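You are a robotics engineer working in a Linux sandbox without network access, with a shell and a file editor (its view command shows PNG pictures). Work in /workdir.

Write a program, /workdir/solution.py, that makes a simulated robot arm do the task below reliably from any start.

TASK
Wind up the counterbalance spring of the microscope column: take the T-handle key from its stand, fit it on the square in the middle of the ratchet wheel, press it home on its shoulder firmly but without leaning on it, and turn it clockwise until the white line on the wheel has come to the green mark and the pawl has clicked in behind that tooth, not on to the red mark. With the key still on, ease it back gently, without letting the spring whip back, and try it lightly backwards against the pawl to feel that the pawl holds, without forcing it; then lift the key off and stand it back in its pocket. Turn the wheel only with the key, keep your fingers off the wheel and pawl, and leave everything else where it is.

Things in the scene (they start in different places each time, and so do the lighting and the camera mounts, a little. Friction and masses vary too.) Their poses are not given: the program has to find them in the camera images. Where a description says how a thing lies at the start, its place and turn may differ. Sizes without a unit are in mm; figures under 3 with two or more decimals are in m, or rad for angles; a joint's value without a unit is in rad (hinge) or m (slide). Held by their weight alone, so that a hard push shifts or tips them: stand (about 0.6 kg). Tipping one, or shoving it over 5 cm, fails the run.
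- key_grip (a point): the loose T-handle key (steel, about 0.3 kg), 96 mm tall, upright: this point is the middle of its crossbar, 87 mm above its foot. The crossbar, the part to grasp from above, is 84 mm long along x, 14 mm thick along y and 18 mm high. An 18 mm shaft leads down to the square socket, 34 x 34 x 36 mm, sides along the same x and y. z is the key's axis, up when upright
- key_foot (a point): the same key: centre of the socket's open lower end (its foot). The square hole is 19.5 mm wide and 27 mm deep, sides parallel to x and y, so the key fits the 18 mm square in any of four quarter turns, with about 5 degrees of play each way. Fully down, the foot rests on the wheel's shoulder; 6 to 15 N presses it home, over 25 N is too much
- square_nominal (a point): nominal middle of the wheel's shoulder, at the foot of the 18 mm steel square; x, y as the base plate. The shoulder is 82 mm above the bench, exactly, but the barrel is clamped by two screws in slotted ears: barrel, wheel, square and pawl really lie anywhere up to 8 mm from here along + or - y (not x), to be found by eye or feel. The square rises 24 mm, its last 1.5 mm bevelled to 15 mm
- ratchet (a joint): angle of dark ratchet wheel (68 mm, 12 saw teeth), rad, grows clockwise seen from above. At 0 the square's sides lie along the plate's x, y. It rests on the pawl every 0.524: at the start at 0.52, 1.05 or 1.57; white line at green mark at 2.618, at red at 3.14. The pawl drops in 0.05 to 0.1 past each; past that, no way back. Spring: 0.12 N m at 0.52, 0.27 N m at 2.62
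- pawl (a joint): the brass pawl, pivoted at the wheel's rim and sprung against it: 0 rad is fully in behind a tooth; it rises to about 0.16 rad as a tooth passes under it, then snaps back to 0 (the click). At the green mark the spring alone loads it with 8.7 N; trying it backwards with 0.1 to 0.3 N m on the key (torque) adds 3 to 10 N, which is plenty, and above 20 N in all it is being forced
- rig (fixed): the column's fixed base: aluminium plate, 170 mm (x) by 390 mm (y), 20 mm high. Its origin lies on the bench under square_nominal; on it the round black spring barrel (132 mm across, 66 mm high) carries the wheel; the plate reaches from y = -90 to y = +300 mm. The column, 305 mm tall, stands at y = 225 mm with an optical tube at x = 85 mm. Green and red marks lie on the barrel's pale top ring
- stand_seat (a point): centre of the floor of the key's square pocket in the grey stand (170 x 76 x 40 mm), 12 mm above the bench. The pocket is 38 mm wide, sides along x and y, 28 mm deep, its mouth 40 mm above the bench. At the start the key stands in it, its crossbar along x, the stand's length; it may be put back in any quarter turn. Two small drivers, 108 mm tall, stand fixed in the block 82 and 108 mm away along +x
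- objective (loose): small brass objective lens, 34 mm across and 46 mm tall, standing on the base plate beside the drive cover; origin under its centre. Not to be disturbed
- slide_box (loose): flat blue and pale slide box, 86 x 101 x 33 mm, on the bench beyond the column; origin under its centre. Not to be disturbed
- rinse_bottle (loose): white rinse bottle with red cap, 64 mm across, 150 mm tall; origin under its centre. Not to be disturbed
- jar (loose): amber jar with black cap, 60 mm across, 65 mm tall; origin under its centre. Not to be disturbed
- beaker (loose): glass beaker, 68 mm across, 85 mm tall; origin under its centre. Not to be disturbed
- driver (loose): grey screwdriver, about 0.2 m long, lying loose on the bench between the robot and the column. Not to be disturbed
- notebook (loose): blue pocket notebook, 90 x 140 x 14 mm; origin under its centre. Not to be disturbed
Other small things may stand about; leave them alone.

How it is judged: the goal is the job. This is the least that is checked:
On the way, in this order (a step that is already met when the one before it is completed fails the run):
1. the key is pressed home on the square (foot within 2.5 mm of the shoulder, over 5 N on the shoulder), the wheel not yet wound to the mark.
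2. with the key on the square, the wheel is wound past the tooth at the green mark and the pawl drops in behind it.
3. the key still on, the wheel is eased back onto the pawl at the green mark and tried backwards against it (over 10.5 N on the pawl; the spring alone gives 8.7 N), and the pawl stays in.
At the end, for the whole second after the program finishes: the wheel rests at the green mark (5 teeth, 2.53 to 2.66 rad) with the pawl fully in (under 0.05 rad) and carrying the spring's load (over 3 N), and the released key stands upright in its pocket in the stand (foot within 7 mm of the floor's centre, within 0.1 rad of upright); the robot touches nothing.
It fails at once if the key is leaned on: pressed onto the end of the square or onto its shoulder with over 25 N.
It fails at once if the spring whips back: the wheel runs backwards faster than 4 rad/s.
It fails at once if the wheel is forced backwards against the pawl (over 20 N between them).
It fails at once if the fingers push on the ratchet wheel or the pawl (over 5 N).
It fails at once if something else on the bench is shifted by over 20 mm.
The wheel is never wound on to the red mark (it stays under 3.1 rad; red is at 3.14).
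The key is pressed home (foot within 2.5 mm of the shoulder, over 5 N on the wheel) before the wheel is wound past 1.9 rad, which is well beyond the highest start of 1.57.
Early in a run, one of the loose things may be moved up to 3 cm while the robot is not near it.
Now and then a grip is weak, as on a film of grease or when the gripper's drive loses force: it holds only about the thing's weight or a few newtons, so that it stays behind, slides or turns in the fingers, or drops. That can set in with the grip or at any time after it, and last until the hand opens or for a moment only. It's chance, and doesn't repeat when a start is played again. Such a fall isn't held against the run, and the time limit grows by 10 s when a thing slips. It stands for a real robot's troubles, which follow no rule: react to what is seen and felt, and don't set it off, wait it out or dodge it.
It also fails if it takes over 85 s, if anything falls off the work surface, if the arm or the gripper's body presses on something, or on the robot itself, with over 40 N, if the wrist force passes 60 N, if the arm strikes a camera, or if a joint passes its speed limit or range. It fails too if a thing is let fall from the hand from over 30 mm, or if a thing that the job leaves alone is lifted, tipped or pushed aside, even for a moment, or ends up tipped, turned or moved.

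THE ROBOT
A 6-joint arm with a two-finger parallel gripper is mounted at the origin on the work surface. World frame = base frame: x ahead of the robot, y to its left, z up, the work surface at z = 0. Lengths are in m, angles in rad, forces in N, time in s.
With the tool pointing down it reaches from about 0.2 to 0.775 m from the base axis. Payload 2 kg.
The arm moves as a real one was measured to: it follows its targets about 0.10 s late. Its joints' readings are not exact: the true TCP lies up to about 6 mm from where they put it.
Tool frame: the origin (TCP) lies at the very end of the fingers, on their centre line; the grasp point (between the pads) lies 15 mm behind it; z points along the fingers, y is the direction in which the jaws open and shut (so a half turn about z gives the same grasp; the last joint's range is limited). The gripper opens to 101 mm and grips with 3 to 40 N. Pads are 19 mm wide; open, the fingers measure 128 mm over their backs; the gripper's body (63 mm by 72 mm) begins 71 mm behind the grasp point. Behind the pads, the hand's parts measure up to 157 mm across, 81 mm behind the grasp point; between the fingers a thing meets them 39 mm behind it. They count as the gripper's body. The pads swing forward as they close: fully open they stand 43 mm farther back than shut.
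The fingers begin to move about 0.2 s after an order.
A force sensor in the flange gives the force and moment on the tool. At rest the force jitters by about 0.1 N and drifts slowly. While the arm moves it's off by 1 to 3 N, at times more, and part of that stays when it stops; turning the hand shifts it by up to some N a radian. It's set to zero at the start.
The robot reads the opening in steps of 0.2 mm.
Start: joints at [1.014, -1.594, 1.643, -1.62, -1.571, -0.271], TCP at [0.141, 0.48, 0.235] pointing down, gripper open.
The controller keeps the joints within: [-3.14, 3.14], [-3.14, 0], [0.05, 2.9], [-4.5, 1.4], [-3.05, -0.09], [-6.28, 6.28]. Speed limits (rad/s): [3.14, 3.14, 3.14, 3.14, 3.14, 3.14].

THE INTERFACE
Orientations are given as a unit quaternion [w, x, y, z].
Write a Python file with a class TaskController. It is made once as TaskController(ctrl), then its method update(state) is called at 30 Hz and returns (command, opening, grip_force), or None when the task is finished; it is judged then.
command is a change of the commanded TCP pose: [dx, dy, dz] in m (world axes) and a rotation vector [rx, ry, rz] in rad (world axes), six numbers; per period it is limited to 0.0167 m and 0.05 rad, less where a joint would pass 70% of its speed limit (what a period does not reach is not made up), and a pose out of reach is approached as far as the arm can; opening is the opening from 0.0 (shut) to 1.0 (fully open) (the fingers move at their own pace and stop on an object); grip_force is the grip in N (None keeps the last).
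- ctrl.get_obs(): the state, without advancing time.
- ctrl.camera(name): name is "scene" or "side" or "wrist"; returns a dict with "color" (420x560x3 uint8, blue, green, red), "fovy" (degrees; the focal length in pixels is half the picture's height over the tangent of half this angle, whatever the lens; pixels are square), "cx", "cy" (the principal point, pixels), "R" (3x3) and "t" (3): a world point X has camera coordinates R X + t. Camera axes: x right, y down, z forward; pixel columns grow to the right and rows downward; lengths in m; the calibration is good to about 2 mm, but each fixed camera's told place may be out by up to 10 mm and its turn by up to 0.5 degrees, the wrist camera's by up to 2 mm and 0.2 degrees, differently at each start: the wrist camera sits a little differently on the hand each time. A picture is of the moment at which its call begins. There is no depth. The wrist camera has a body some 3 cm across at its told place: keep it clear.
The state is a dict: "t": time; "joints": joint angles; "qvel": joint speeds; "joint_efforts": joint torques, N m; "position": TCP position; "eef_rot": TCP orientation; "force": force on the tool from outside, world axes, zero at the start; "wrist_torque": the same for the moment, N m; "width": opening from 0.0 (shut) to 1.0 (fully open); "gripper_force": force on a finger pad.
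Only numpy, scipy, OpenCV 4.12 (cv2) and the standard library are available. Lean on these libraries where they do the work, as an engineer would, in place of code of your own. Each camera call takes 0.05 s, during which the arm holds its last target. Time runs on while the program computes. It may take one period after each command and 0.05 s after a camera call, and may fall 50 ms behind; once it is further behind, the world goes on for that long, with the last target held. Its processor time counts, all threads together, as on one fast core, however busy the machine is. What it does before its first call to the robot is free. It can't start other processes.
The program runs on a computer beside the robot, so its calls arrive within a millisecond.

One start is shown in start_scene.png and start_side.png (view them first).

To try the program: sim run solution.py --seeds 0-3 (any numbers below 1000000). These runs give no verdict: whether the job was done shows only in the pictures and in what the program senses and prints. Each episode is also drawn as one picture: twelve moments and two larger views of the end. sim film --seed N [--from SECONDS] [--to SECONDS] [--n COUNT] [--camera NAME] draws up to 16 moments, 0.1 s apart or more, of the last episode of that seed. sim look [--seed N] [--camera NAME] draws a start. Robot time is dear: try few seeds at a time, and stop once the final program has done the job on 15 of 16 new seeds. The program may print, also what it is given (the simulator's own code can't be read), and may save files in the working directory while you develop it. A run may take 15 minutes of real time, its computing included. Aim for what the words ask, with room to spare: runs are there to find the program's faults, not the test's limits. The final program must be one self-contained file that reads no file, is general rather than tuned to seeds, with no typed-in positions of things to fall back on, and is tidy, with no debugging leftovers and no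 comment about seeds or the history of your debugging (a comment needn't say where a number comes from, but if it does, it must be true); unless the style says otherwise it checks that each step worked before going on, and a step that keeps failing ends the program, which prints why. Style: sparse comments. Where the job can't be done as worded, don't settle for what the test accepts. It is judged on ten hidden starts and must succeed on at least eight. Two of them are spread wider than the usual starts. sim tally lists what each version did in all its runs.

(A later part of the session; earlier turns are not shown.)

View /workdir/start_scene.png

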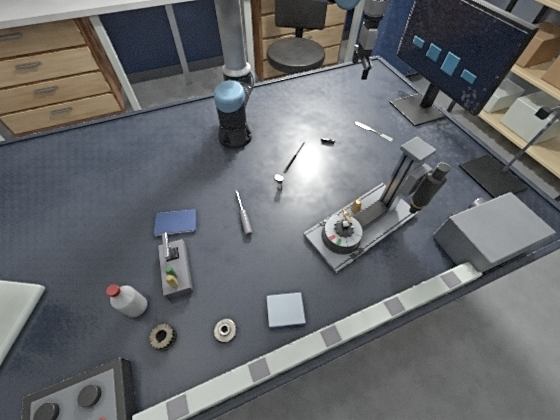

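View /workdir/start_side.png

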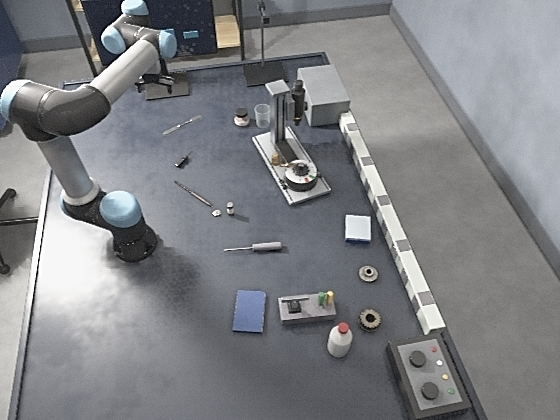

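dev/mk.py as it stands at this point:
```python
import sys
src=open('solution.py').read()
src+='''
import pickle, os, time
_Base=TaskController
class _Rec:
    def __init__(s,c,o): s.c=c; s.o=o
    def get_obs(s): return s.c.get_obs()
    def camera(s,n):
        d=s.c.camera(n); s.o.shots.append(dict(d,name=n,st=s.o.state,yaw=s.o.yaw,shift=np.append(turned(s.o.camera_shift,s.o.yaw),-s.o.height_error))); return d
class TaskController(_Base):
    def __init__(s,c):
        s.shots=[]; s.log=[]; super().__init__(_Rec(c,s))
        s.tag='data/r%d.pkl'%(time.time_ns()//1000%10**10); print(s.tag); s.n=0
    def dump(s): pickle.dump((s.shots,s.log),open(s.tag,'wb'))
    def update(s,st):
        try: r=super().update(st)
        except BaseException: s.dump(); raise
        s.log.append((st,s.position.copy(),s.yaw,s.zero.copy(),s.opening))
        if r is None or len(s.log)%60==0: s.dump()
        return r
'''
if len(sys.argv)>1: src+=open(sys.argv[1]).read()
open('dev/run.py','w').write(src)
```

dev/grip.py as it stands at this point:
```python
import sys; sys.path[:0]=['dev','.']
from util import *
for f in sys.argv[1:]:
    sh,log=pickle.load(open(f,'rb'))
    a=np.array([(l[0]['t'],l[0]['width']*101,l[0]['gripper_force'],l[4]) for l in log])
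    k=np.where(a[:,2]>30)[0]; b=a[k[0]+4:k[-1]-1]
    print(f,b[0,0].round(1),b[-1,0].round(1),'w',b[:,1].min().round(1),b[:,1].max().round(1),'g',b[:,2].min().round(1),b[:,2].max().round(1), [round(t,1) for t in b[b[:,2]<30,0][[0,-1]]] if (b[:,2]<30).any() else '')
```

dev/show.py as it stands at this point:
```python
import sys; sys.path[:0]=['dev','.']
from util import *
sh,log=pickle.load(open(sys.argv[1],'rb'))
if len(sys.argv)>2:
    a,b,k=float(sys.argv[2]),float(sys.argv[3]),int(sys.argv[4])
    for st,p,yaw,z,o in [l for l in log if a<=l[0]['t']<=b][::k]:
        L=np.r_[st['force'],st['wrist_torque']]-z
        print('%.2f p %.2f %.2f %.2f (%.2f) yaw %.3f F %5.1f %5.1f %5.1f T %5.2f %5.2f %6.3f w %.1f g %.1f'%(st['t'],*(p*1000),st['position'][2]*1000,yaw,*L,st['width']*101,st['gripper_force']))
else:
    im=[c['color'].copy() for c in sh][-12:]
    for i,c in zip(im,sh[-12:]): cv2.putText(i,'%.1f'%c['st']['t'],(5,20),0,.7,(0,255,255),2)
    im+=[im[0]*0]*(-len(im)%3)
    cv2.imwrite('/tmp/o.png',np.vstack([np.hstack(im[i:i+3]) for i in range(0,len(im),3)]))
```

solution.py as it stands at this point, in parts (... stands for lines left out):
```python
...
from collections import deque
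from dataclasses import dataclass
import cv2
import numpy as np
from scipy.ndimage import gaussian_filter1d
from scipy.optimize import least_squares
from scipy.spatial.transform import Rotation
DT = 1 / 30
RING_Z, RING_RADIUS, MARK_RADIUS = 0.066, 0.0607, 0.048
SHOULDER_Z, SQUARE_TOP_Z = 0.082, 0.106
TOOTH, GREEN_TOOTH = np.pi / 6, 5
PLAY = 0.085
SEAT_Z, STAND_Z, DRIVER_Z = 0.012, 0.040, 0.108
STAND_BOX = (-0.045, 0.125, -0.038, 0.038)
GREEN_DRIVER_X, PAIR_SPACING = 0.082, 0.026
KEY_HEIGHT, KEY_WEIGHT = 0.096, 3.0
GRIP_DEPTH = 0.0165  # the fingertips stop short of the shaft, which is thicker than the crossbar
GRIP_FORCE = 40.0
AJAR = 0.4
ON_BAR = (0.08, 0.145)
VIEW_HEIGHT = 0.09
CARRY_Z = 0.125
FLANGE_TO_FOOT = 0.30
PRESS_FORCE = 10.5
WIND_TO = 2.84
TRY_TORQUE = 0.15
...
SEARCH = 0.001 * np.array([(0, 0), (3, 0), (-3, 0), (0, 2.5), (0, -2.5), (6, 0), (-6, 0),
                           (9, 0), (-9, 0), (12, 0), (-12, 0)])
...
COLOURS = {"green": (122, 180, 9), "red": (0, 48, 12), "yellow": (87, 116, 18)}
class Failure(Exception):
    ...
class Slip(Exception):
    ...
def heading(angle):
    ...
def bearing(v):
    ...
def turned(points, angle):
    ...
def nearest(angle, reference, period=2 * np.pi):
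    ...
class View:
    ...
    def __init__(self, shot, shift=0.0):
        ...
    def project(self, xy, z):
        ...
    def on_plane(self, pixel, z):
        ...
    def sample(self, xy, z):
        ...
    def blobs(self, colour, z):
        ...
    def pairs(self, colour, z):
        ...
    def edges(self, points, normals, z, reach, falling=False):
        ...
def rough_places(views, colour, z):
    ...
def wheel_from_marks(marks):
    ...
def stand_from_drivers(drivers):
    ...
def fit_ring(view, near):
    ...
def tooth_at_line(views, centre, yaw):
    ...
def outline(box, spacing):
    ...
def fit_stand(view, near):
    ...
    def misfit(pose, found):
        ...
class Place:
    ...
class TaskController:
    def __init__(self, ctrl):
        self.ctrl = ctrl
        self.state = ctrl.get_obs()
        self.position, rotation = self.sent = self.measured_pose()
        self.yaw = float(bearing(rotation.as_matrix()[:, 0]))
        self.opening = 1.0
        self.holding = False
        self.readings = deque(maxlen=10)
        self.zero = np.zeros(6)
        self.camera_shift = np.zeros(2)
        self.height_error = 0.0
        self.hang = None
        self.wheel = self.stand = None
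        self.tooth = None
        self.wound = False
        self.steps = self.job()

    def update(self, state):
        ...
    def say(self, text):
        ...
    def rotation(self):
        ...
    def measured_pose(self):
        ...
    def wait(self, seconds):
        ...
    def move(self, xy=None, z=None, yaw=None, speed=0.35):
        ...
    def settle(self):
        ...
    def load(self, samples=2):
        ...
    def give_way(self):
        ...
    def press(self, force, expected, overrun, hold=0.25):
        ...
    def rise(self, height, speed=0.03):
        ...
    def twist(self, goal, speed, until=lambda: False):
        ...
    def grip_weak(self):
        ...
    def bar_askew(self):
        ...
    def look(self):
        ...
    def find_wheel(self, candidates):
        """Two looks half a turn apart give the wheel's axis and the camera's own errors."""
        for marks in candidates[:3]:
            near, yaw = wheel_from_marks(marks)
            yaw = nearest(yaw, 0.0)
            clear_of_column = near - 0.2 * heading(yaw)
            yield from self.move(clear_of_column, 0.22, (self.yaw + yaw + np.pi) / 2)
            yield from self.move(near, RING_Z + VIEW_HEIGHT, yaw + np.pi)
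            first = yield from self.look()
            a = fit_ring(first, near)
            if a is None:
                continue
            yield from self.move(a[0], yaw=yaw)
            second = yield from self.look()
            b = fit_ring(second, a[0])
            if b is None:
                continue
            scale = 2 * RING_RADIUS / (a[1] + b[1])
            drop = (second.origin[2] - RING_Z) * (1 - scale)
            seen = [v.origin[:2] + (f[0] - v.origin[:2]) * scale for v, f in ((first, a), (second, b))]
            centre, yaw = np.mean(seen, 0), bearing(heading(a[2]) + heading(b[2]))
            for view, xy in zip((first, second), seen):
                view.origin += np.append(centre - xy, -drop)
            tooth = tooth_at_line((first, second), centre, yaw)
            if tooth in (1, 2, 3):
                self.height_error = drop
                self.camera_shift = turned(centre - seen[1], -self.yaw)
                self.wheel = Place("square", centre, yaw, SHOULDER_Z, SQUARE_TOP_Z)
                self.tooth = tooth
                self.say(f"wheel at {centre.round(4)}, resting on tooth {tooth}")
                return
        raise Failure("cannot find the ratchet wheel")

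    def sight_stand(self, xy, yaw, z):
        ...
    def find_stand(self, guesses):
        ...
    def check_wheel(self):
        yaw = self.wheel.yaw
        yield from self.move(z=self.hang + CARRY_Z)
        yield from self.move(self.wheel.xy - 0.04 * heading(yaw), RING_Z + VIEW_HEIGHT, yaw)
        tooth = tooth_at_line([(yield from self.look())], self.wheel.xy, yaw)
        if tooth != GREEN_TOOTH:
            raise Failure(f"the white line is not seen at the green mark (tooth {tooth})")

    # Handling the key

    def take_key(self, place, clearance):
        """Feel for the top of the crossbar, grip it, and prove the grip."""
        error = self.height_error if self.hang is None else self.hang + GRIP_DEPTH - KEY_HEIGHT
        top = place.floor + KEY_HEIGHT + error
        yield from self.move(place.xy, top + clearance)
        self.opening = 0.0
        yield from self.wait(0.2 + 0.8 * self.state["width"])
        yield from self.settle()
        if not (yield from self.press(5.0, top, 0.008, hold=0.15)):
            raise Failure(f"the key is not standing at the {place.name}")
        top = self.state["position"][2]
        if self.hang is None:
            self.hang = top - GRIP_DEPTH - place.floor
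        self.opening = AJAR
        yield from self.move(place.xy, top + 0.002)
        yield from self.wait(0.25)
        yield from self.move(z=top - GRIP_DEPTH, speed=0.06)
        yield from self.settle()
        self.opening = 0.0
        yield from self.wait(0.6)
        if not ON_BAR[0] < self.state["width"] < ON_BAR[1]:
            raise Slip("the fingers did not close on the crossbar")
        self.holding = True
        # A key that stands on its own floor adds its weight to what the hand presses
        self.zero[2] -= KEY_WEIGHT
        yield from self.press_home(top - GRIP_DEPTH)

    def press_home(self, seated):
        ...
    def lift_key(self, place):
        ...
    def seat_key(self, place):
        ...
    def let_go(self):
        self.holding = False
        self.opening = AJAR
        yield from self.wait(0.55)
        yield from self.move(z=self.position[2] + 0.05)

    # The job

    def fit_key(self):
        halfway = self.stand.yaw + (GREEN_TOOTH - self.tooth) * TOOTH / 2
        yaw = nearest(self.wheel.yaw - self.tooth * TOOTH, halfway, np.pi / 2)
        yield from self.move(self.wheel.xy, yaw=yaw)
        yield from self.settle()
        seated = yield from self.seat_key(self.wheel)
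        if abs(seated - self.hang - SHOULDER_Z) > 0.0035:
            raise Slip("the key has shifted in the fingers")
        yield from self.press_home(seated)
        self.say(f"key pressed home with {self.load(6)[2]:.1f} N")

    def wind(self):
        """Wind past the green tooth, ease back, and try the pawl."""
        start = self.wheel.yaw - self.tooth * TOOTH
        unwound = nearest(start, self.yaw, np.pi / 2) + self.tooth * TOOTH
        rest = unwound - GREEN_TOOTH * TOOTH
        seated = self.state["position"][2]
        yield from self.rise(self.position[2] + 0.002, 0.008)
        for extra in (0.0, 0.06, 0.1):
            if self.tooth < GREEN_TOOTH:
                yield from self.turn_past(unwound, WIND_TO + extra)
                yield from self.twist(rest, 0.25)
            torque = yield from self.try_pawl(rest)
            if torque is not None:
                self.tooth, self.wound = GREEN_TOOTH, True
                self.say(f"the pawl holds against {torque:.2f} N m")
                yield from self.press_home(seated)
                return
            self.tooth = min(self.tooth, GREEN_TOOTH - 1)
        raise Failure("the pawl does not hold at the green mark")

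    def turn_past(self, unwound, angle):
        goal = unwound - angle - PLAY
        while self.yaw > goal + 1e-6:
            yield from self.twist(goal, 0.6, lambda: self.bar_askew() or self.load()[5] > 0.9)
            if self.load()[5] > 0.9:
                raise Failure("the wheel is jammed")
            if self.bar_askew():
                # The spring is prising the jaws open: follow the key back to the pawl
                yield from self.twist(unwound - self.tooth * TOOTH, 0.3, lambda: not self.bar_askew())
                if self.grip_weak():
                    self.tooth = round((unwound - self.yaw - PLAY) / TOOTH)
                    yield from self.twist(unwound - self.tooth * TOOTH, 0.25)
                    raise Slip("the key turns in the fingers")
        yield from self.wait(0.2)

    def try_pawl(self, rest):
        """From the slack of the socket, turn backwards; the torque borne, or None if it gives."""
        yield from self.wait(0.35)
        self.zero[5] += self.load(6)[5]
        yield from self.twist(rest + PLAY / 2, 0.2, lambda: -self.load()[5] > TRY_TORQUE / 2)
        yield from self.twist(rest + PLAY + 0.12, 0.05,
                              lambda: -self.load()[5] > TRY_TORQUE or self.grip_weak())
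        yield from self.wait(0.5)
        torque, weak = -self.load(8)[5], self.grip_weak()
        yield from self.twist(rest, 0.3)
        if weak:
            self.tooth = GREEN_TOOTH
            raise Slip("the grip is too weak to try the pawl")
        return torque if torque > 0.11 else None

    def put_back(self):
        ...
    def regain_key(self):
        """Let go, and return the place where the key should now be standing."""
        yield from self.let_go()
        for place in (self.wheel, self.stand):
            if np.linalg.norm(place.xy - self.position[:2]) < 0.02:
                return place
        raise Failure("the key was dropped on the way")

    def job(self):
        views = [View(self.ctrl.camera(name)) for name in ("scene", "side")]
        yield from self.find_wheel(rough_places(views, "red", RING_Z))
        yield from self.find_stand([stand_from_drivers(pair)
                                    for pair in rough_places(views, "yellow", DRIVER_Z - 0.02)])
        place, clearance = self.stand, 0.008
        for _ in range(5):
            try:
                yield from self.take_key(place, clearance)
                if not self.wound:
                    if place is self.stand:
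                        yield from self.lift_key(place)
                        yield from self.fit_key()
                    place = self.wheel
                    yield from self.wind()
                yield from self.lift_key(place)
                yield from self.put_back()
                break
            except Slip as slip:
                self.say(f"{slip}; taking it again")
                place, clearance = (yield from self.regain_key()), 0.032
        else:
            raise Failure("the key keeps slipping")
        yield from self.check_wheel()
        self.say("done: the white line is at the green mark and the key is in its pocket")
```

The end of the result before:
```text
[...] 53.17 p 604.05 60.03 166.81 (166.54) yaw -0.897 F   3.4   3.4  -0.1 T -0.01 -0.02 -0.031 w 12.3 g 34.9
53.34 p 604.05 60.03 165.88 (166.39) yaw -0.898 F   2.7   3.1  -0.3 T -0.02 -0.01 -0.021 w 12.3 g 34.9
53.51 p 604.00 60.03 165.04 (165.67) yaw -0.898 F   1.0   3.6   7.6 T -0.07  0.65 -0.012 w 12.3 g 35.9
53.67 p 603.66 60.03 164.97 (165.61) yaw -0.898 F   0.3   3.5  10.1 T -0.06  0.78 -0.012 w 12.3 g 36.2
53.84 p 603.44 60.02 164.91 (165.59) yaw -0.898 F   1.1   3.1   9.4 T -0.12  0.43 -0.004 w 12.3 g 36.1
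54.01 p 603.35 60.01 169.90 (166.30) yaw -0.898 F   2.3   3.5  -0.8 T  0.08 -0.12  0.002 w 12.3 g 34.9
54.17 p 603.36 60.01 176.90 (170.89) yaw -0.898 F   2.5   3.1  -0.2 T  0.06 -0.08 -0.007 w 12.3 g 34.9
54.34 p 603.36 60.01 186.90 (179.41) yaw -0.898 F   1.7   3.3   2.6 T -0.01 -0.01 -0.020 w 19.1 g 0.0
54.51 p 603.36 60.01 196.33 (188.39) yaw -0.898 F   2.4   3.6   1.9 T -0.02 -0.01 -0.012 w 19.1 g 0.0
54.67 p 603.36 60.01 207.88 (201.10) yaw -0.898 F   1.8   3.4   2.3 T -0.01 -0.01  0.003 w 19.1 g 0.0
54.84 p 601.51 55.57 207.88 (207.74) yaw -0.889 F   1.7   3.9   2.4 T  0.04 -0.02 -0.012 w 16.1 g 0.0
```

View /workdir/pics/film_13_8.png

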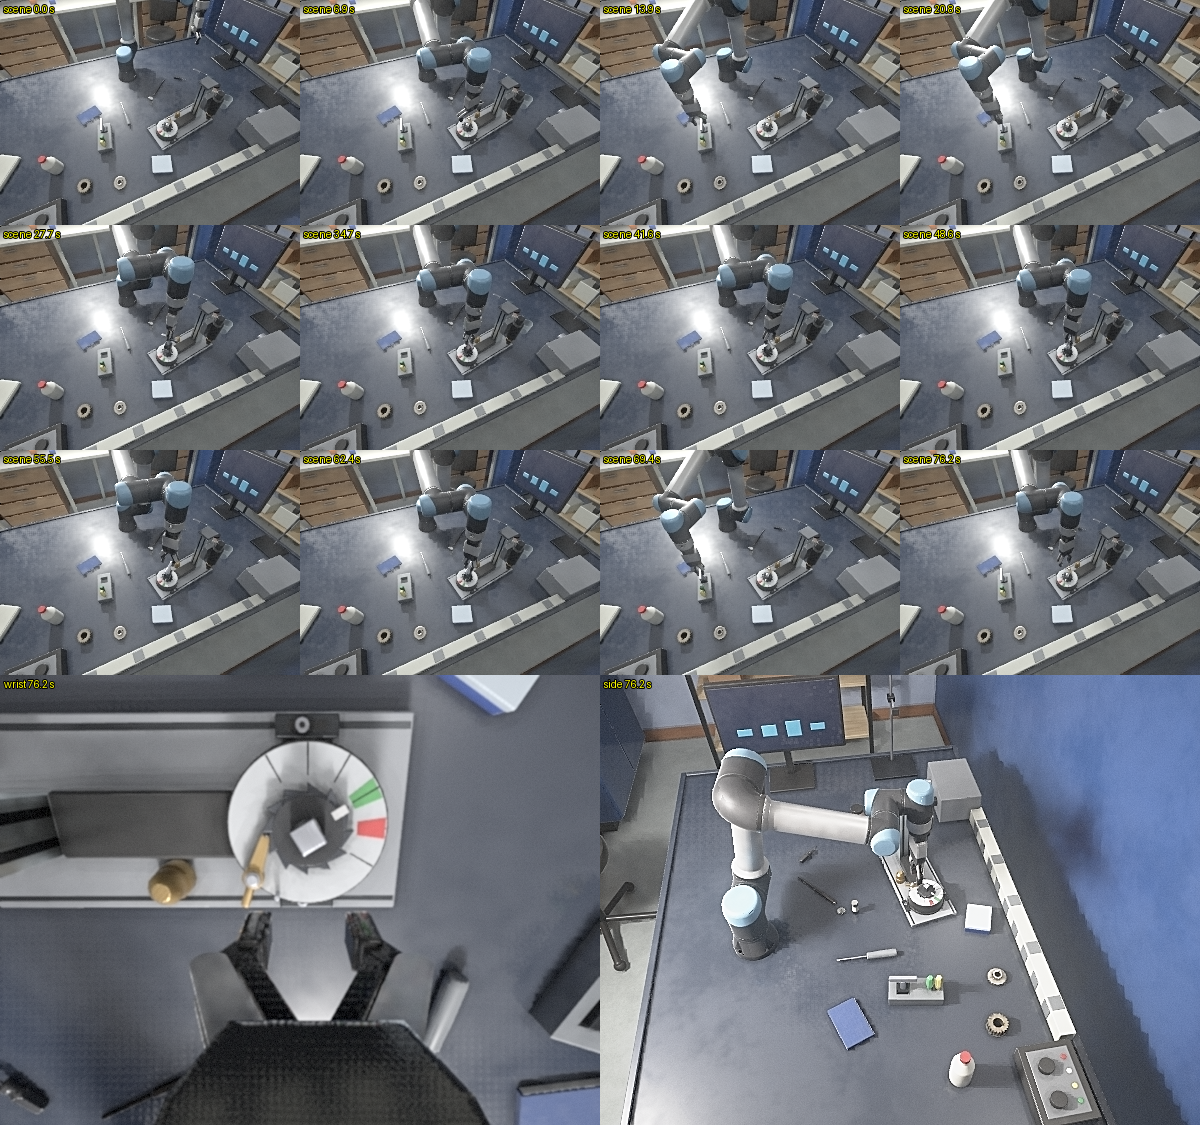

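```bash
cd /workdir; python3 - <<'E'
s=open('solution.py').read()
a=s.index('    def take_key(');b=s.index('        self.opening = AJAR\n        yield from self.move(place.xy, top + 0.002)')
s=s[:a]+'''    def feel_key(self, place, clearance):
        """Touch the top of the crossbar; its height, and whether the key is fully down."""
        error = self.height_error if self.hang is None else self.hang + GRIP_DEPTH - KEY_HEIGHT
        expected = place.floor + KEY_HEIGHT + error
        yield from self.move(place.xy, expected + clearance, nearest(place.yaw, self.yaw, np.pi / 2))
        self.opening = 0.0
        yield from self.wait(0.2 + 0.6 * self.state["width"])
        yield from self.settle()
        if not (yield from self.press(5.0, expected, 0.008, hold=0.15)):
            raise Failure(f"the key is not standing at the {place.name}")
        top = self.state["position"][2]
        if self.hang is None:
            self.hang = top - GRIP_DEPTH - place.floor
        return top, top - GRIP_DEPTH - self.hang < place.floor + 0.0035

    def grip_key(self, place, top):
'''+s[b:]
s=s.replace('''                self.wheel = Place("square", centre, yaw, SHOULDER_Z, SQUARE_TOP_Z)
                self.tooth = tooth
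''','''                self.plate_yaw, self.tooth = yaw, tooth
                self.square = Place("square", centre, yaw - tooth * TOOTH, SHOULDER_Z, SQUARE_TOP_Z)
''')
s=s.replace('self.wheel = self.stand = None\n        self.tooth = None','self.square = self.stand = None\n        self.plate_yaw = self.tooth = None')
s=s.replace('''        yaw = self.wheel.yaw
        yield from self.move(z=self.hang + CARRY_Z)''','''        yaw = self.plate_yaw
        yield from self.move(z=self.hang + CARRY_Z)''')
s=s.replace('nearest(self.wheel.yaw - self.tooth * TOOTH, halfway','nearest(self.square.yaw, halfway')
s=s.replace('''        start = self.wheel.yaw - self.tooth * TOOTH
        unwound = nearest(start, self.yaw, np.pi / 2) + self.tooth * TOOTH''','''        unwound = nearest(self.square.yaw, self.yaw, np.pi / 2) + self.tooth * TOOTH''')
s=s.replace('self.wheel.','self.square.').replace('self.wheel)','self.square)').replace('self.wheel,','self.square,')
s=s.replace('''                self.tooth, self.wound = GREEN_TOOTH, True
''','''                self.note_tooth(GREEN_TOOTH)
                self.wound = True
''').replace('self.tooth = min(self.tooth, GREEN_TOOTH - 1)','self.note_tooth(GREEN_TOOTH - 1)').replace('''            self.tooth = GREEN_TOOTH
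''','''            self.note_tooth(GREEN_TOOTH)
''').replace('self.tooth = round((unwound - self.yaw - PLAY) / TOOTH)','self.note_tooth(max(self.tooth, int((unwound - self.yaw) / TOOTH)))')
s=s.replace('''    def fit_key(self):''','''    def note_tooth(self, tooth):
        self.tooth = tooth
        self.square.yaw = self.plate_yaw - tooth * TOOTH

    def fit_key(self):''')
s=s.replace('''                yield from self.take_key(place, clearance)
                if not self.wound:
                    if place is self.stand:
                        yield from self.lift_key(place)
                        yield from self.fit_key()
                    place = self.wheel
''','''                top, down = yield from self.feel_key(place, clearance)
                if self.wound and down and place is self.stand:
                    break
                yield from self.grip_key(place, top)
                if not self.wound:
                    if place is self.stand or not down:
                        yield from self.lift_key(place)
                        yield from self.fit_key()
                    place = self.square
''')
open('solution.py','w').write(s)
E
grep -n "self.wheel" solution.py; python3 dev/mk.py; sim run dev/run.py --seeds 10-17
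```

```text
seed 10: ran (46.38 s, 0.07 s of it while the program computed)
  peaks (forces smoothed over 0.04 s; joint_speed as a share of its limit): {'wrist_N': 7.95, 'joint_speed': 0.58}
  printed:
    data/r8336481634.pkl
      6.8 s  wheel at [ 0.6544 -0.0333], resting on tooth 2
      9.8 s  stand at [ 0.5709 -0.3415]
     23.2 s  key pressed home with 9.7 N
     33.1 s  the pawl holds against 0.20 N m
     45.0 s  done: the white line is at the green mark and the key is in its pocket
seed 11: ran (47.37 s, 0.07 s of it while the program computed)
  peaks (forces smoothed over 0.04 s; joint_speed as a share of its limit): {'wrist_N': 9.72, 'joint_speed': 0.64}
  printed:
    data/r8336488105.pkl
      6.3 s  wheel at [0.4497 0.0518], resting on tooth 2
      9.7 s  stand at [ 0.4471 -0.3948]
     23.3 s  key pressed home with 10.1 N
     33.4 s  the pawl holds against 0.21 N m
     46.0 s  done: the white line is at the green mark and the key is in its pocket
seed 12: ran (46.54 s, 0.07 s of it while the program computed)
  peaks (forces smoothed over 0.04 s; joint_speed as a share of its limit): {'wrist_N': 8.37, 'joint_speed': 0.56}
  printed:
    data/r8336484999.pkl
      6.2 s  wheel at [0.5425 0.1903], resting on tooth 3
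      9.4 s  stand at [ 0.6435 -0.2103]
     23.4 s  key pressed home with 9.8 N
     32.8 s  the pawl holds against 0.18 N m
     45.2 s  done: the white line is at the green mark and the key is in its pocket
seed 13: ran (48.41 s, 0.07 s of it while the program computed)
  peaks (forces smoothed over 0.04 s; joint_speed as a share of its limit): {'wrist_N': 9.38, 'joint_speed': 0.63}
  printed:
    data/r8336483319.pkl
      6.9 s  wheel at [ 0.6944 -0.0061], resting on tooth 1
     10.1 s  stand at [ 0.486 -0.32 ]
     23.7 s  key pressed home with 9.5 N
     34.9 s  the pawl holds against 0.18 N m
     47.1 s  done: the white line is at the green mark and the key is in its pocket
seed 14: ran (54.26 s, 0.06 s of it while the program computed)
  peaks (forces smoothed over 0.04 s; joint_speed as a share of its limit): {'wrist_N': 7.58, 'joint_speed': 0.47}
  printed:
    data/r8385152346.pkl
      6.8 s  wheel at [0.7035 0.13  ], resting on tooth 2
      9.9 s  stand at [ 0.6046 -0.2128]
     22.3 s  the key has shifted in the fingers; taking it again
     40.4 s  the pawl holds against 0.17 N m
     52.9 s  done: the white line is at the green mark and the key is in its pocket
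seed 15: ran (48.03 s, 0.07 s of it while the program computed)
  peaks (forces smoothed over 0.04 s; joint_speed as a share of its limit): {'wrist_N': 8.24, 'joint_speed': 0.59}
  printed:
    data/r8385563256.pkl
      6.6 s  wheel at [0.6757 0.0809], resting on tooth 1
      9.6 s  stand at [ 0.5961 -0.24  ]
     23.3 s  key pressed home with 9.5 N
     34.3 s  the pawl holds against 0.19 N m
     46.7 s  done: the white line is at the green mark and the key is in its pocket
seed 16: ran (49.38 s, 0.07 s of it while the program computed)
  peaks (forces smoothed over 0.04 s; joint_speed as a share of its limit): {'wrist_N': 11.05, 'joint_speed': 0.54}
  printed:
    data/r8386733707.pkl
      6.7 s  wheel at [0.656  0.0651], resting on tooth 1
     10.2 s  stand at [ 0.4206 -0.3677]
     24.2 s  key pressed home with 9.7 N
     35.2 s  the pawl holds against 0.20 N m
     48.0 s  done: the white line is at the green mark and the key is in its pocket
seed 17: ran (47.53 s, 0.07 s of it while the program computed)
  peaks (forces smoothed over 0.04 s; joint_speed as a share of its limit): {'wrist_N': 8.98, 'joint_speed': 0.61}
  printed:
    data/r8387859961.pkl
      7.0 s  wheel at [ 0.6879 -0.0172], resting on tooth 2
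      9.9 s  stand at [ 0.5476 -0.2961]
     23.6 s  key pressed home with 9.5 N
     34.1 s  the pawl holds against 0.20 N m
     46.2 s  done: the white line is at the green mark and the key is in its pocket
seed 10 drawn, picture: /workdir/pics/film_21_10.png
seed 11 drawn, picture: /workdir/pics/film_21_11.png
seed 12 drawn, picture: /workdir/pics/film_21_12.png
seed 13 drawn, picture: /workdir/pics/film_21_13.png
seed 14 drawn, picture: /workdir/pics/film_21_14.png
seed 15 drawn, picture: /workdir/pics/film_21_15.png
seed 16 drawn, picture: /workdir/pics/film_21_16.png
seed 17 drawn, picture: /workdir/pics/film_21_17.png
8 run
```

```bash
cd /workdir; python3 dev/grip.py data/r83*.pkl;  python3 dev/show.py data/r8385152346.pkl 14.3 23 3; python3 dev/show.py data/r8385152346.pkl; sim tally | tail -3
```

View /tmp/o.png

```text
data/r8336481634.pkl 14.5 41.6 w 12.3 12.3 g 34.9 36.4 
data/r8336483319.pkl 15.2 43.5 w 12.3 12.3 g 34.9 36.6 
data/r8336484999.pkl 14.5 41.5 w 12.3 12.3 g 35.0 36.6 
data/r8336488105.pkl 14.4 42.2 w 12.3 12.3 g 34.8 36.6 
data/r8385152346.pkl 15.0 49.4 w -0.0 40.3 g 0.0 43.0 [np.float64(17.8), np.float64(29.5)]
data/r8385563256.pkl 14.8 43.2 w 12.3 12.3 g 34.7 36.2 
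data/r8386733707.pkl 15.4 44.2 w 12.3 12.3 g 34.6 36.5 
data/r8387859961.pkl 15.1 42.8 w 12.3 12.3 g 34.8 36.5 
14.32 p 604.60 -212.81 95.65 (95.64) yaw -0.379 F   1.4   0.7  -0.3 T  0.00  0.00 -0.022 w 40.3 g 0.0
14.43 p 604.60 -212.81 95.65 (95.65) yaw -0.379 F   0.2  -0.1   0.1 T -0.01  0.00  0.006 w 40.3 g 0.0
14.53 p 604.60 -212.81 95.65 (95.65) yaw -0.379 F  -0.1   0.0  -0.3 T -0.01  0.01 -0.008 w 40.3 g 0.0
14.62 p 604.60 -212.81 95.65 (95.63) yaw -0.379 F  -0.1  -0.0   0.2 T  0.00 -0.01 -0.010 w 40.3 g 0.0
14.72 p 604.60 -212.81 95.65 (95.65) yaw -0.379 F  -0.0  -0.4  -0.2 T -0.00 -0.01  0.001 w 29.0 g 0.0
14.82 p 604.60 -212.81 95.65 (95.64) yaw -0.379 F  -0.0  -0.1  -0.0 T -0.00  0.00 -0.000 w 16.3 g 0.0
14.93 p 604.60 -212.81 95.65 (95.94) yaw -0.379 F  -0.6   0.6   3.8 T  0.38  0.20 -0.001 w 12.3 g 35.8
15.03 p 604.59 -212.78 95.60 (95.95) yaw -0.379 F  -0.7   0.9   6.8 T  0.39  0.20  0.008 w 12.3 g 35.8
15.12 p 604.55 -212.70 95.46 (95.93) yaw -0.379 F  -0.2   0.7   6.9 T  0.38  0.23 -0.003 w 12.3 g 35.9
15.22 p 604.51 -212.62 95.35 (95.91) yaw -0.379 F  -1.1   1.3   8.5 T  0.41  0.29  0.011 w 12.3 g 36.0
15.32 p 604.45 -212.54 95.29 (95.89) yaw -0.379 F  -0.5   1.0   9.4 T  0.38  0.31  0.012 w 12.3 g 36.1
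15.43 p 604.40 -212.47 95.24 (95.88) yaw -0.379 F  -0.9   0.8   9.3 T  0.33  0.27  0.009 w 12.3 g 36.1
15.53 p 604.35 -212.41 95.20 (95.87) yaw -0.379 F  -0.4   0.4   9.6 T  0.28  0.22  0.012 w 12.3 g 36.2
15.62 p 604.33 -212.37 98.19 (95.96) yaw -0.379 F   0.1  -0.6   4.0 T -0.05 -0.11  0.013 w 12.3 g 35.4
15.72 p 604.33 -212.37 101.19 (97.22) yaw -0.379 F  -1.0  -0.8  -0.7 T  0.01  0.03  0.002 w 12.3 g 34.9
15.82 p 604.33 -212.37 105.19 (100.07) yaw -0.379 F  -1.4   0.4  -0.6 T -0.01 -0.02  0.025 w 12.3 g 34.9
15.93 p 604.33 -212.37 111.19 (103.71) yaw -0.379 F  -1.2   0.1  -1.9 T -0.02 -0.01  0.028 w 12.3 g 34.9
16.02 p 604.33 -212.37 117.19 (109.32) yaw -0.379 F  -0.8   0.4  -0.6 T -0.03 -0.02  0.014 w 12.3 g 34.9
16.12 p 604.33 -212.37 123.19 (115.31) yaw -0.379 F  -1.0  -0.7  -1.0 T -0.02 -0.02  0.007 w 12.3 g 34.9
16.23 p 604.33 -212.37 123.95 (121.03) yaw -0.379 F  -0.7  -0.2  -0.4 T -0.03 -0.04  0.019 w 12.3 g 34.9
16.32 p 604.33 -212.37 128.16 (123.41) yaw -0.379 F  -0.3  -0.5  -1.6 T -0.03 -0.02  0.001 w 12.3 g 34.9
16.43 p 604.33 -212.37 142.15 (126.81) yaw -0.379 F  -0.2  -0.4  -2.6 T -0.03 -0.01  0.007 w 12.3 g 34.9
16.52 p 604.33 -212.37 166.15 (138.29) yaw -0.379 F  -0.3   0.0  -2.8 T -0.02 -0.00 -0.004 w 12.3 g 34.9
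16.62 p 604.33 -212.37 190.15 (159.67) yaw -0.379 F  -0.5   1.0  -1.5 T -0.02 -0.02  0.009 w 12.3 g 34.9
16.73 p 604.33 -212.37 204.15 (183.69) yaw -0.379 F  -0.1  -0.3   0.3 T -0.03 -0.03  0.014 w 12.3 g 34.9
16.82 p 604.33 -212.37 208.36 (200.27) yaw -0.379 F  -0.4  -0.1   1.0 T -0.01 -0.01 -0.003 w 12.3 g 34.9
16.93 p 604.34 -212.31 208.65 (206.94) yaw -0.379 F   0.2  -0.3   0.6 T -0.02 -0.01  0.003 w 12.3 g 34.9
17.02 p 605.01 -210.01 208.65 (208.18) yaw -0.372 F  -0.5  -0.0  -0.7 T -0.06  0.00  0.007 w 12.3 g 34.9
17.12 p 608.10 -199.35 208.65 (208.26) yaw -0.337 F  -1.7  -1.5  -0.2 T -0.22  0.03  0.016 w 12.3 g 34.9
17.23 p 614.60 -176.88 208.65 (208.20) yaw -0.266 F  -1.1  -1.8  -1.8 T -0.37  0.08  0.015 w 12.3 g 34.9
17.32 p 623.53 -146.05 208.65 (208.18) yaw -0.167 F  -1.6  -1.7  -1.2 T -0.31  0.06  0.018 w 12.3 g 34.9
17.43 p 633.11 -112.98 208.65 (208.23) yaw -0.061 F  -1.0  -0.3   0.3 T -0.10  0.02  0.007 w 12.3 g 34.9
17.52 p 642.70 -79.85 208.65 (208.28) yaw 0.045 F  -1.5  -0.7  -0.6 T -0.01 -0.02  0.027 w 12.3 g 34.9
17.62 p 652.30 -46.72 208.65 (208.22) yaw 0.151 F  -0.8  -2.1  -1.2 T -0.00 -0.03  0.022 w 12.3 g 34.9
17.73 p 661.89 -13.59 208.65 (208.32) yaw 0.257 F  -0.7   0.1   0.8 T -0.04 -0.01  0.005 w 12.3 g 33.9
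17.82 p 671.49 19.54 208.65 (208.27) yaw 0.363 F  -1.4  -0.7  -0.8 T  0.01 -0.05  0.017 w 11.4 g 41.9
17.93 p 681.08 52.67 208.65 (208.31) yaw 0.469 F  -1.2  -0.8   0.1 T  0.00 -0.02  0.020 w 11.4 g 41.9
18.02 p 690.39 84.81 208.65 (208.33) yaw 0.571 F   0.9  -1.2  -0.8 T  0.02 -0.03  0.011 w 11.4 g 41.9
18.12 p 697.90 110.74 208.65 (208.32) yaw 0.654 F   0.8   0.0   0.2 T  0.15 -0.08  0.011 w 11.4 g 41.9
18.23 p 702.11 125.29 208.65 (208.24) yaw 0.701 F   0.7   0.9  -1.0 T  0.33 -0.13 -0.002 w 11.4 g 41.9
18.32 p 703.38 129.66 208.65 (208.11) yaw 0.715 F  -0.6   0.3  -1.4 T  0.35 -0.12  0.013 w 11.4 g 41.9
18.43 p 703.47 129.97 208.65 (208.08) yaw 0.716 F  -0.4  -0.7  -0.3 T  0.19 -0.06  0.007 w 11.4 g 41.9
18.52 p 703.47 129.97 208.65 (208.10) yaw 0.716 F  -0.1  -0.9  -0.5 T  0.04 -0.04  0.008 w 11.4 g 41.9
18.62 p 703.47 129.97 208.65 (208.15) yaw 0.716 F  -0.0  -0.8  -0.7 T  0.02 -0.02  0.006 w 11.4 g 41.9
18.73 p 703.47 129.97 208.65 (208.19) yaw 0.716 F  -0.4  -0.9  -0.6 T  0.01 -0.03  0.007 w 11.4 g 41.9
18.82 p 703.47 129.97 208.65 (208.19) yaw 0.716 F   0.1  -0.1  -0.2 T -0.01  0.00 -0.003 w 11.4 g 41.9
18.93 p 703.47 129.97 208.65 (208.19) yaw 0.716 F   0.2  -0.2  -0.1 T  0.01  0.01  0.002 w 11.4 g 41.9
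19.02 p 703.47 129.97 207.85 (208.19) yaw 0.716 F   0.0  -0.2  -0.1 T  0.00  0.01 -0.006 w 11.4 g 41.9
19.12 p 703.47 129.97 206.65 (207.64) yaw 0.716 F   0.1  -0.4  -0.1 T -0.00  0.01 -0.005 w 11.4 g 41.9
19.23 p 703.47 129.97 205.45 (206.50) yaw 0.716 F  -0.2   0.3  -0.1 T  0.01 -0.00 -0.012 w 11.4 g 41.9
19.32 p 703.47 129.97 204.25 (205.29) yaw 0.716 F   0.3   0.4   0.4 T  0.00  0.02 -0.006 w 11.4 g 41.9
19.43 p 703.47 129.97 203.05 (204.09) yaw 0.716 F  -0.3   0.3   0.7 T  0.00  0.02 -0.006 w 11.4 g 41.9
19.52 p 703.47 129.97 201.85 (202.90) yaw 0.716 F  -0.2   0.5   0.3 T  0.00  0.01 -0.016 w 11.4 g 41.9
19.62 p 703.47 129.97 200.65 (201.69) yaw 0.716 F  -0.6   0.7   0.2 T -0.00  0.01  0.004 w 11.4 g 41.9
19.73 p 703.47 129.97 199.45 (200.50) yaw 0.716 F  -0.1   0.2  -0.1 T  0.00 -0.00 -0.006 w 11.4 g 41.9
19.82 p 703.47 129.97 198.25 (199.30) yaw 0.716 F  -0.4   0.4   0.1 T -0.00 -0.00  0.001 w 11.4 g 41.9
19.93 p 703.47 129.97 197.05 (198.09) yaw 0.716 F  -0.3   0.8   0.5 T -0.01 -0.00  0.000 w 11.4 g 41.9
20.02 p 703.47 129.97 195.85 (196.89) yaw 0.716 F  -0.7   0.7   0.1 T -0.00 -0.00  0.008 w 11.4 g 41.9
20.12 p 703.47 129.97 194.65 (195.70) yaw 0.716 F  -0.5   0.2   0.3 T -0.01  0.00  0.005 w 11.4 g 41.9
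20.23 p 703.47 129.97 193.45 (194.50) yaw 0.716 F  -0.3   0.2   0.4 T -0.00  0.01 -0.012 w 11.4 g 41.9
20.32 p 703.47 129.97 192.25 (193.29) yaw 0.716 F  -0.6   0.1   0.2 T -0.00  0.01  0.007 w 11.4 g 41.9
20.43 p 703.47 129.97 191.05 (192.10) yaw 0.716 F  -0.9   0.1   0.6 T  0.01 -0.00 -0.007 w 11.4 g 41.9
20.52 p 703.47 129.97 189.85 (190.90) yaw 0.716 F  -0.7   0.7   0.3 T  0.00  0.01 -0.018 w 11.4 g 41.9
20.62 p 703.47 129.97 188.65 (189.69) yaw 0.716 F  -0.4   0.2   0.5 T  0.01  0.02  0.004 w 11.4 g 41.9
20.73 p 703.47 129.97 187.45 (188.49) yaw 0.716 F  -0.0   1.5   0.4 T -0.00  0.01 -0.015 w 11.4 g 41.9
20.82 p 703.47 129.97 186.25 (187.30) yaw 0.716 F  -0.3   0.6   0.4 T -0.01  0.01  0.003 w 11.4 g 41.9
20.93 p 703.47 129.97 185.05 (186.10) yaw 0.716 F  -0.4   0.4   0.5 T -0.01  0.01 -0.003 w 11.4 g 41.9
21.02 p 703.47 129.97 183.85 (184.90) yaw 0.716 F  -0.2   0.3   0.7 T  0.01  0.03 -0.003 w 11.4 g 41.9
21.12 p 703.47 129.97 182.65 (183.70) yaw 0.716 F  -0.0   0.5   0.4 T  0.00  0.01 -0.010 w 11.4 g 41.9
21.23 p 703.47 129.97 181.45 (182.49) yaw 0.716 F  -0.2   0.7   0.8 T  0.00  0.01 -0.021 w 11.4 g 41.9
21.32 p 703.47 129.97 180.25 (181.29) yaw 0.716 F   0.3   0.5   0.2 T -0.00  0.00 -0.008 w 11.4 g 41.9
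21.43 p 703.47 129.97 179.05 (180.09) yaw 0.716 F  -0.1   0.1   0.4 T  0.01  0.02 -0.007 w 11.4 g 41.9
21.52 p 703.47 129.97 177.85 (178.89) yaw 0.716 F   0.1  -0.4   0.7 T  0.00  0.02  0.006 w 11.4 g 41.9
21.62 p 703.47 129.97 176.65 (177.69) yaw 0.716 F  -0.4   0.9   0.3 T -0.01  0.01 -0.010 w 11.4 g 41.9
21.73 p 703.47 129.97 175.45 (176.50) yaw 0.716 F   0.2   0.1   0.9 T -0.00  0.01 -0.017 w 11.4 g 41.9
21.82 p 703.47 129.97 174.25 (175.30) yaw 0.716 F  -0.0  -0.0   0.7 T  0.01  0.01 -0.004 w 11.4 g 41.9
21.93 p 703.47 129.97 173.05 (174.10) yaw 0.716 F   0.2   0.6   0.4 T -0.00  0.01 -0.015 w 11.4 g 41.9
22.02 p 703.47 129.98 172.21 (172.98) yaw 0.716 F  -0.5   1.8   6.5 T  0.36  0.12 -0.013 w 11.4 g 42.6
22.12 p 703.38 130.04 172.29 (172.87) yaw 0.716 F  -1.9   1.5   9.3 T  0.29  0.60 -0.021 w 11.4 g 43.0
22.23 p 703.25 130.09 172.40 (172.88) yaw 0.716 F  -2.0   1.3   8.9 T  0.22  0.47 -0.017 w 11.4 g 42.9
22.32 p 703.20 130.11 172.46 (172.90) yaw 0.716 F  -1.0   0.8   7.9 T  0.21  0.29 -0.023 w 11.4 g 42.8
22.43 p 703.20 130.11 172.46 (172.90) yaw 0.716 F  -0.9   1.3   7.2 T  0.21  0.19 -0.027 w 11.4 g 42.8
22.52 p 703.20 130.11 172.46 (172.66) yaw 0.716 F  -0.4   0.2   3.2 T -0.02  0.04 -0.003 w 14.6 g 0.0
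22.62 p 703.20 130.11 172.46 (172.45) yaw 0.716 F  -0.4   0.4   3.7 T  0.00  0.01 -0.013 w 26.9 g 0.0
22.73 p 703.20 130.11 172.46 (172.45) yaw 0.716 F  -0.3   0.3   3.5 T -0.00  0.02 -0.017 w 39.4 g 0.0
22.82 p 703.20 130.11 172.53 (172.45) yaw 0.716 F   0.2   0.6   3.7 T -0.00  0.02 -0.015 w 40.3 g 0.0
22.93 p 703.20 130.11 175.53 (172.53) yaw 0.716 F  -0.3   0.2   3.3 T  0.00  0.02 -0.005 w 40.3 g 0.0
version 6, dev/run.py: 1 runs, on seeds 8; peak wrist force 11 N, highest fall 1 mm, largest shift of a thing to be left alone 0 mm
version 7, dev/run.py: 8 runs, on seeds 10-17; peak wrist force 11 N, highest fall 0 mm, largest shift of a thing to be left alone 0 mm
The program as it stands hasn't run.
```

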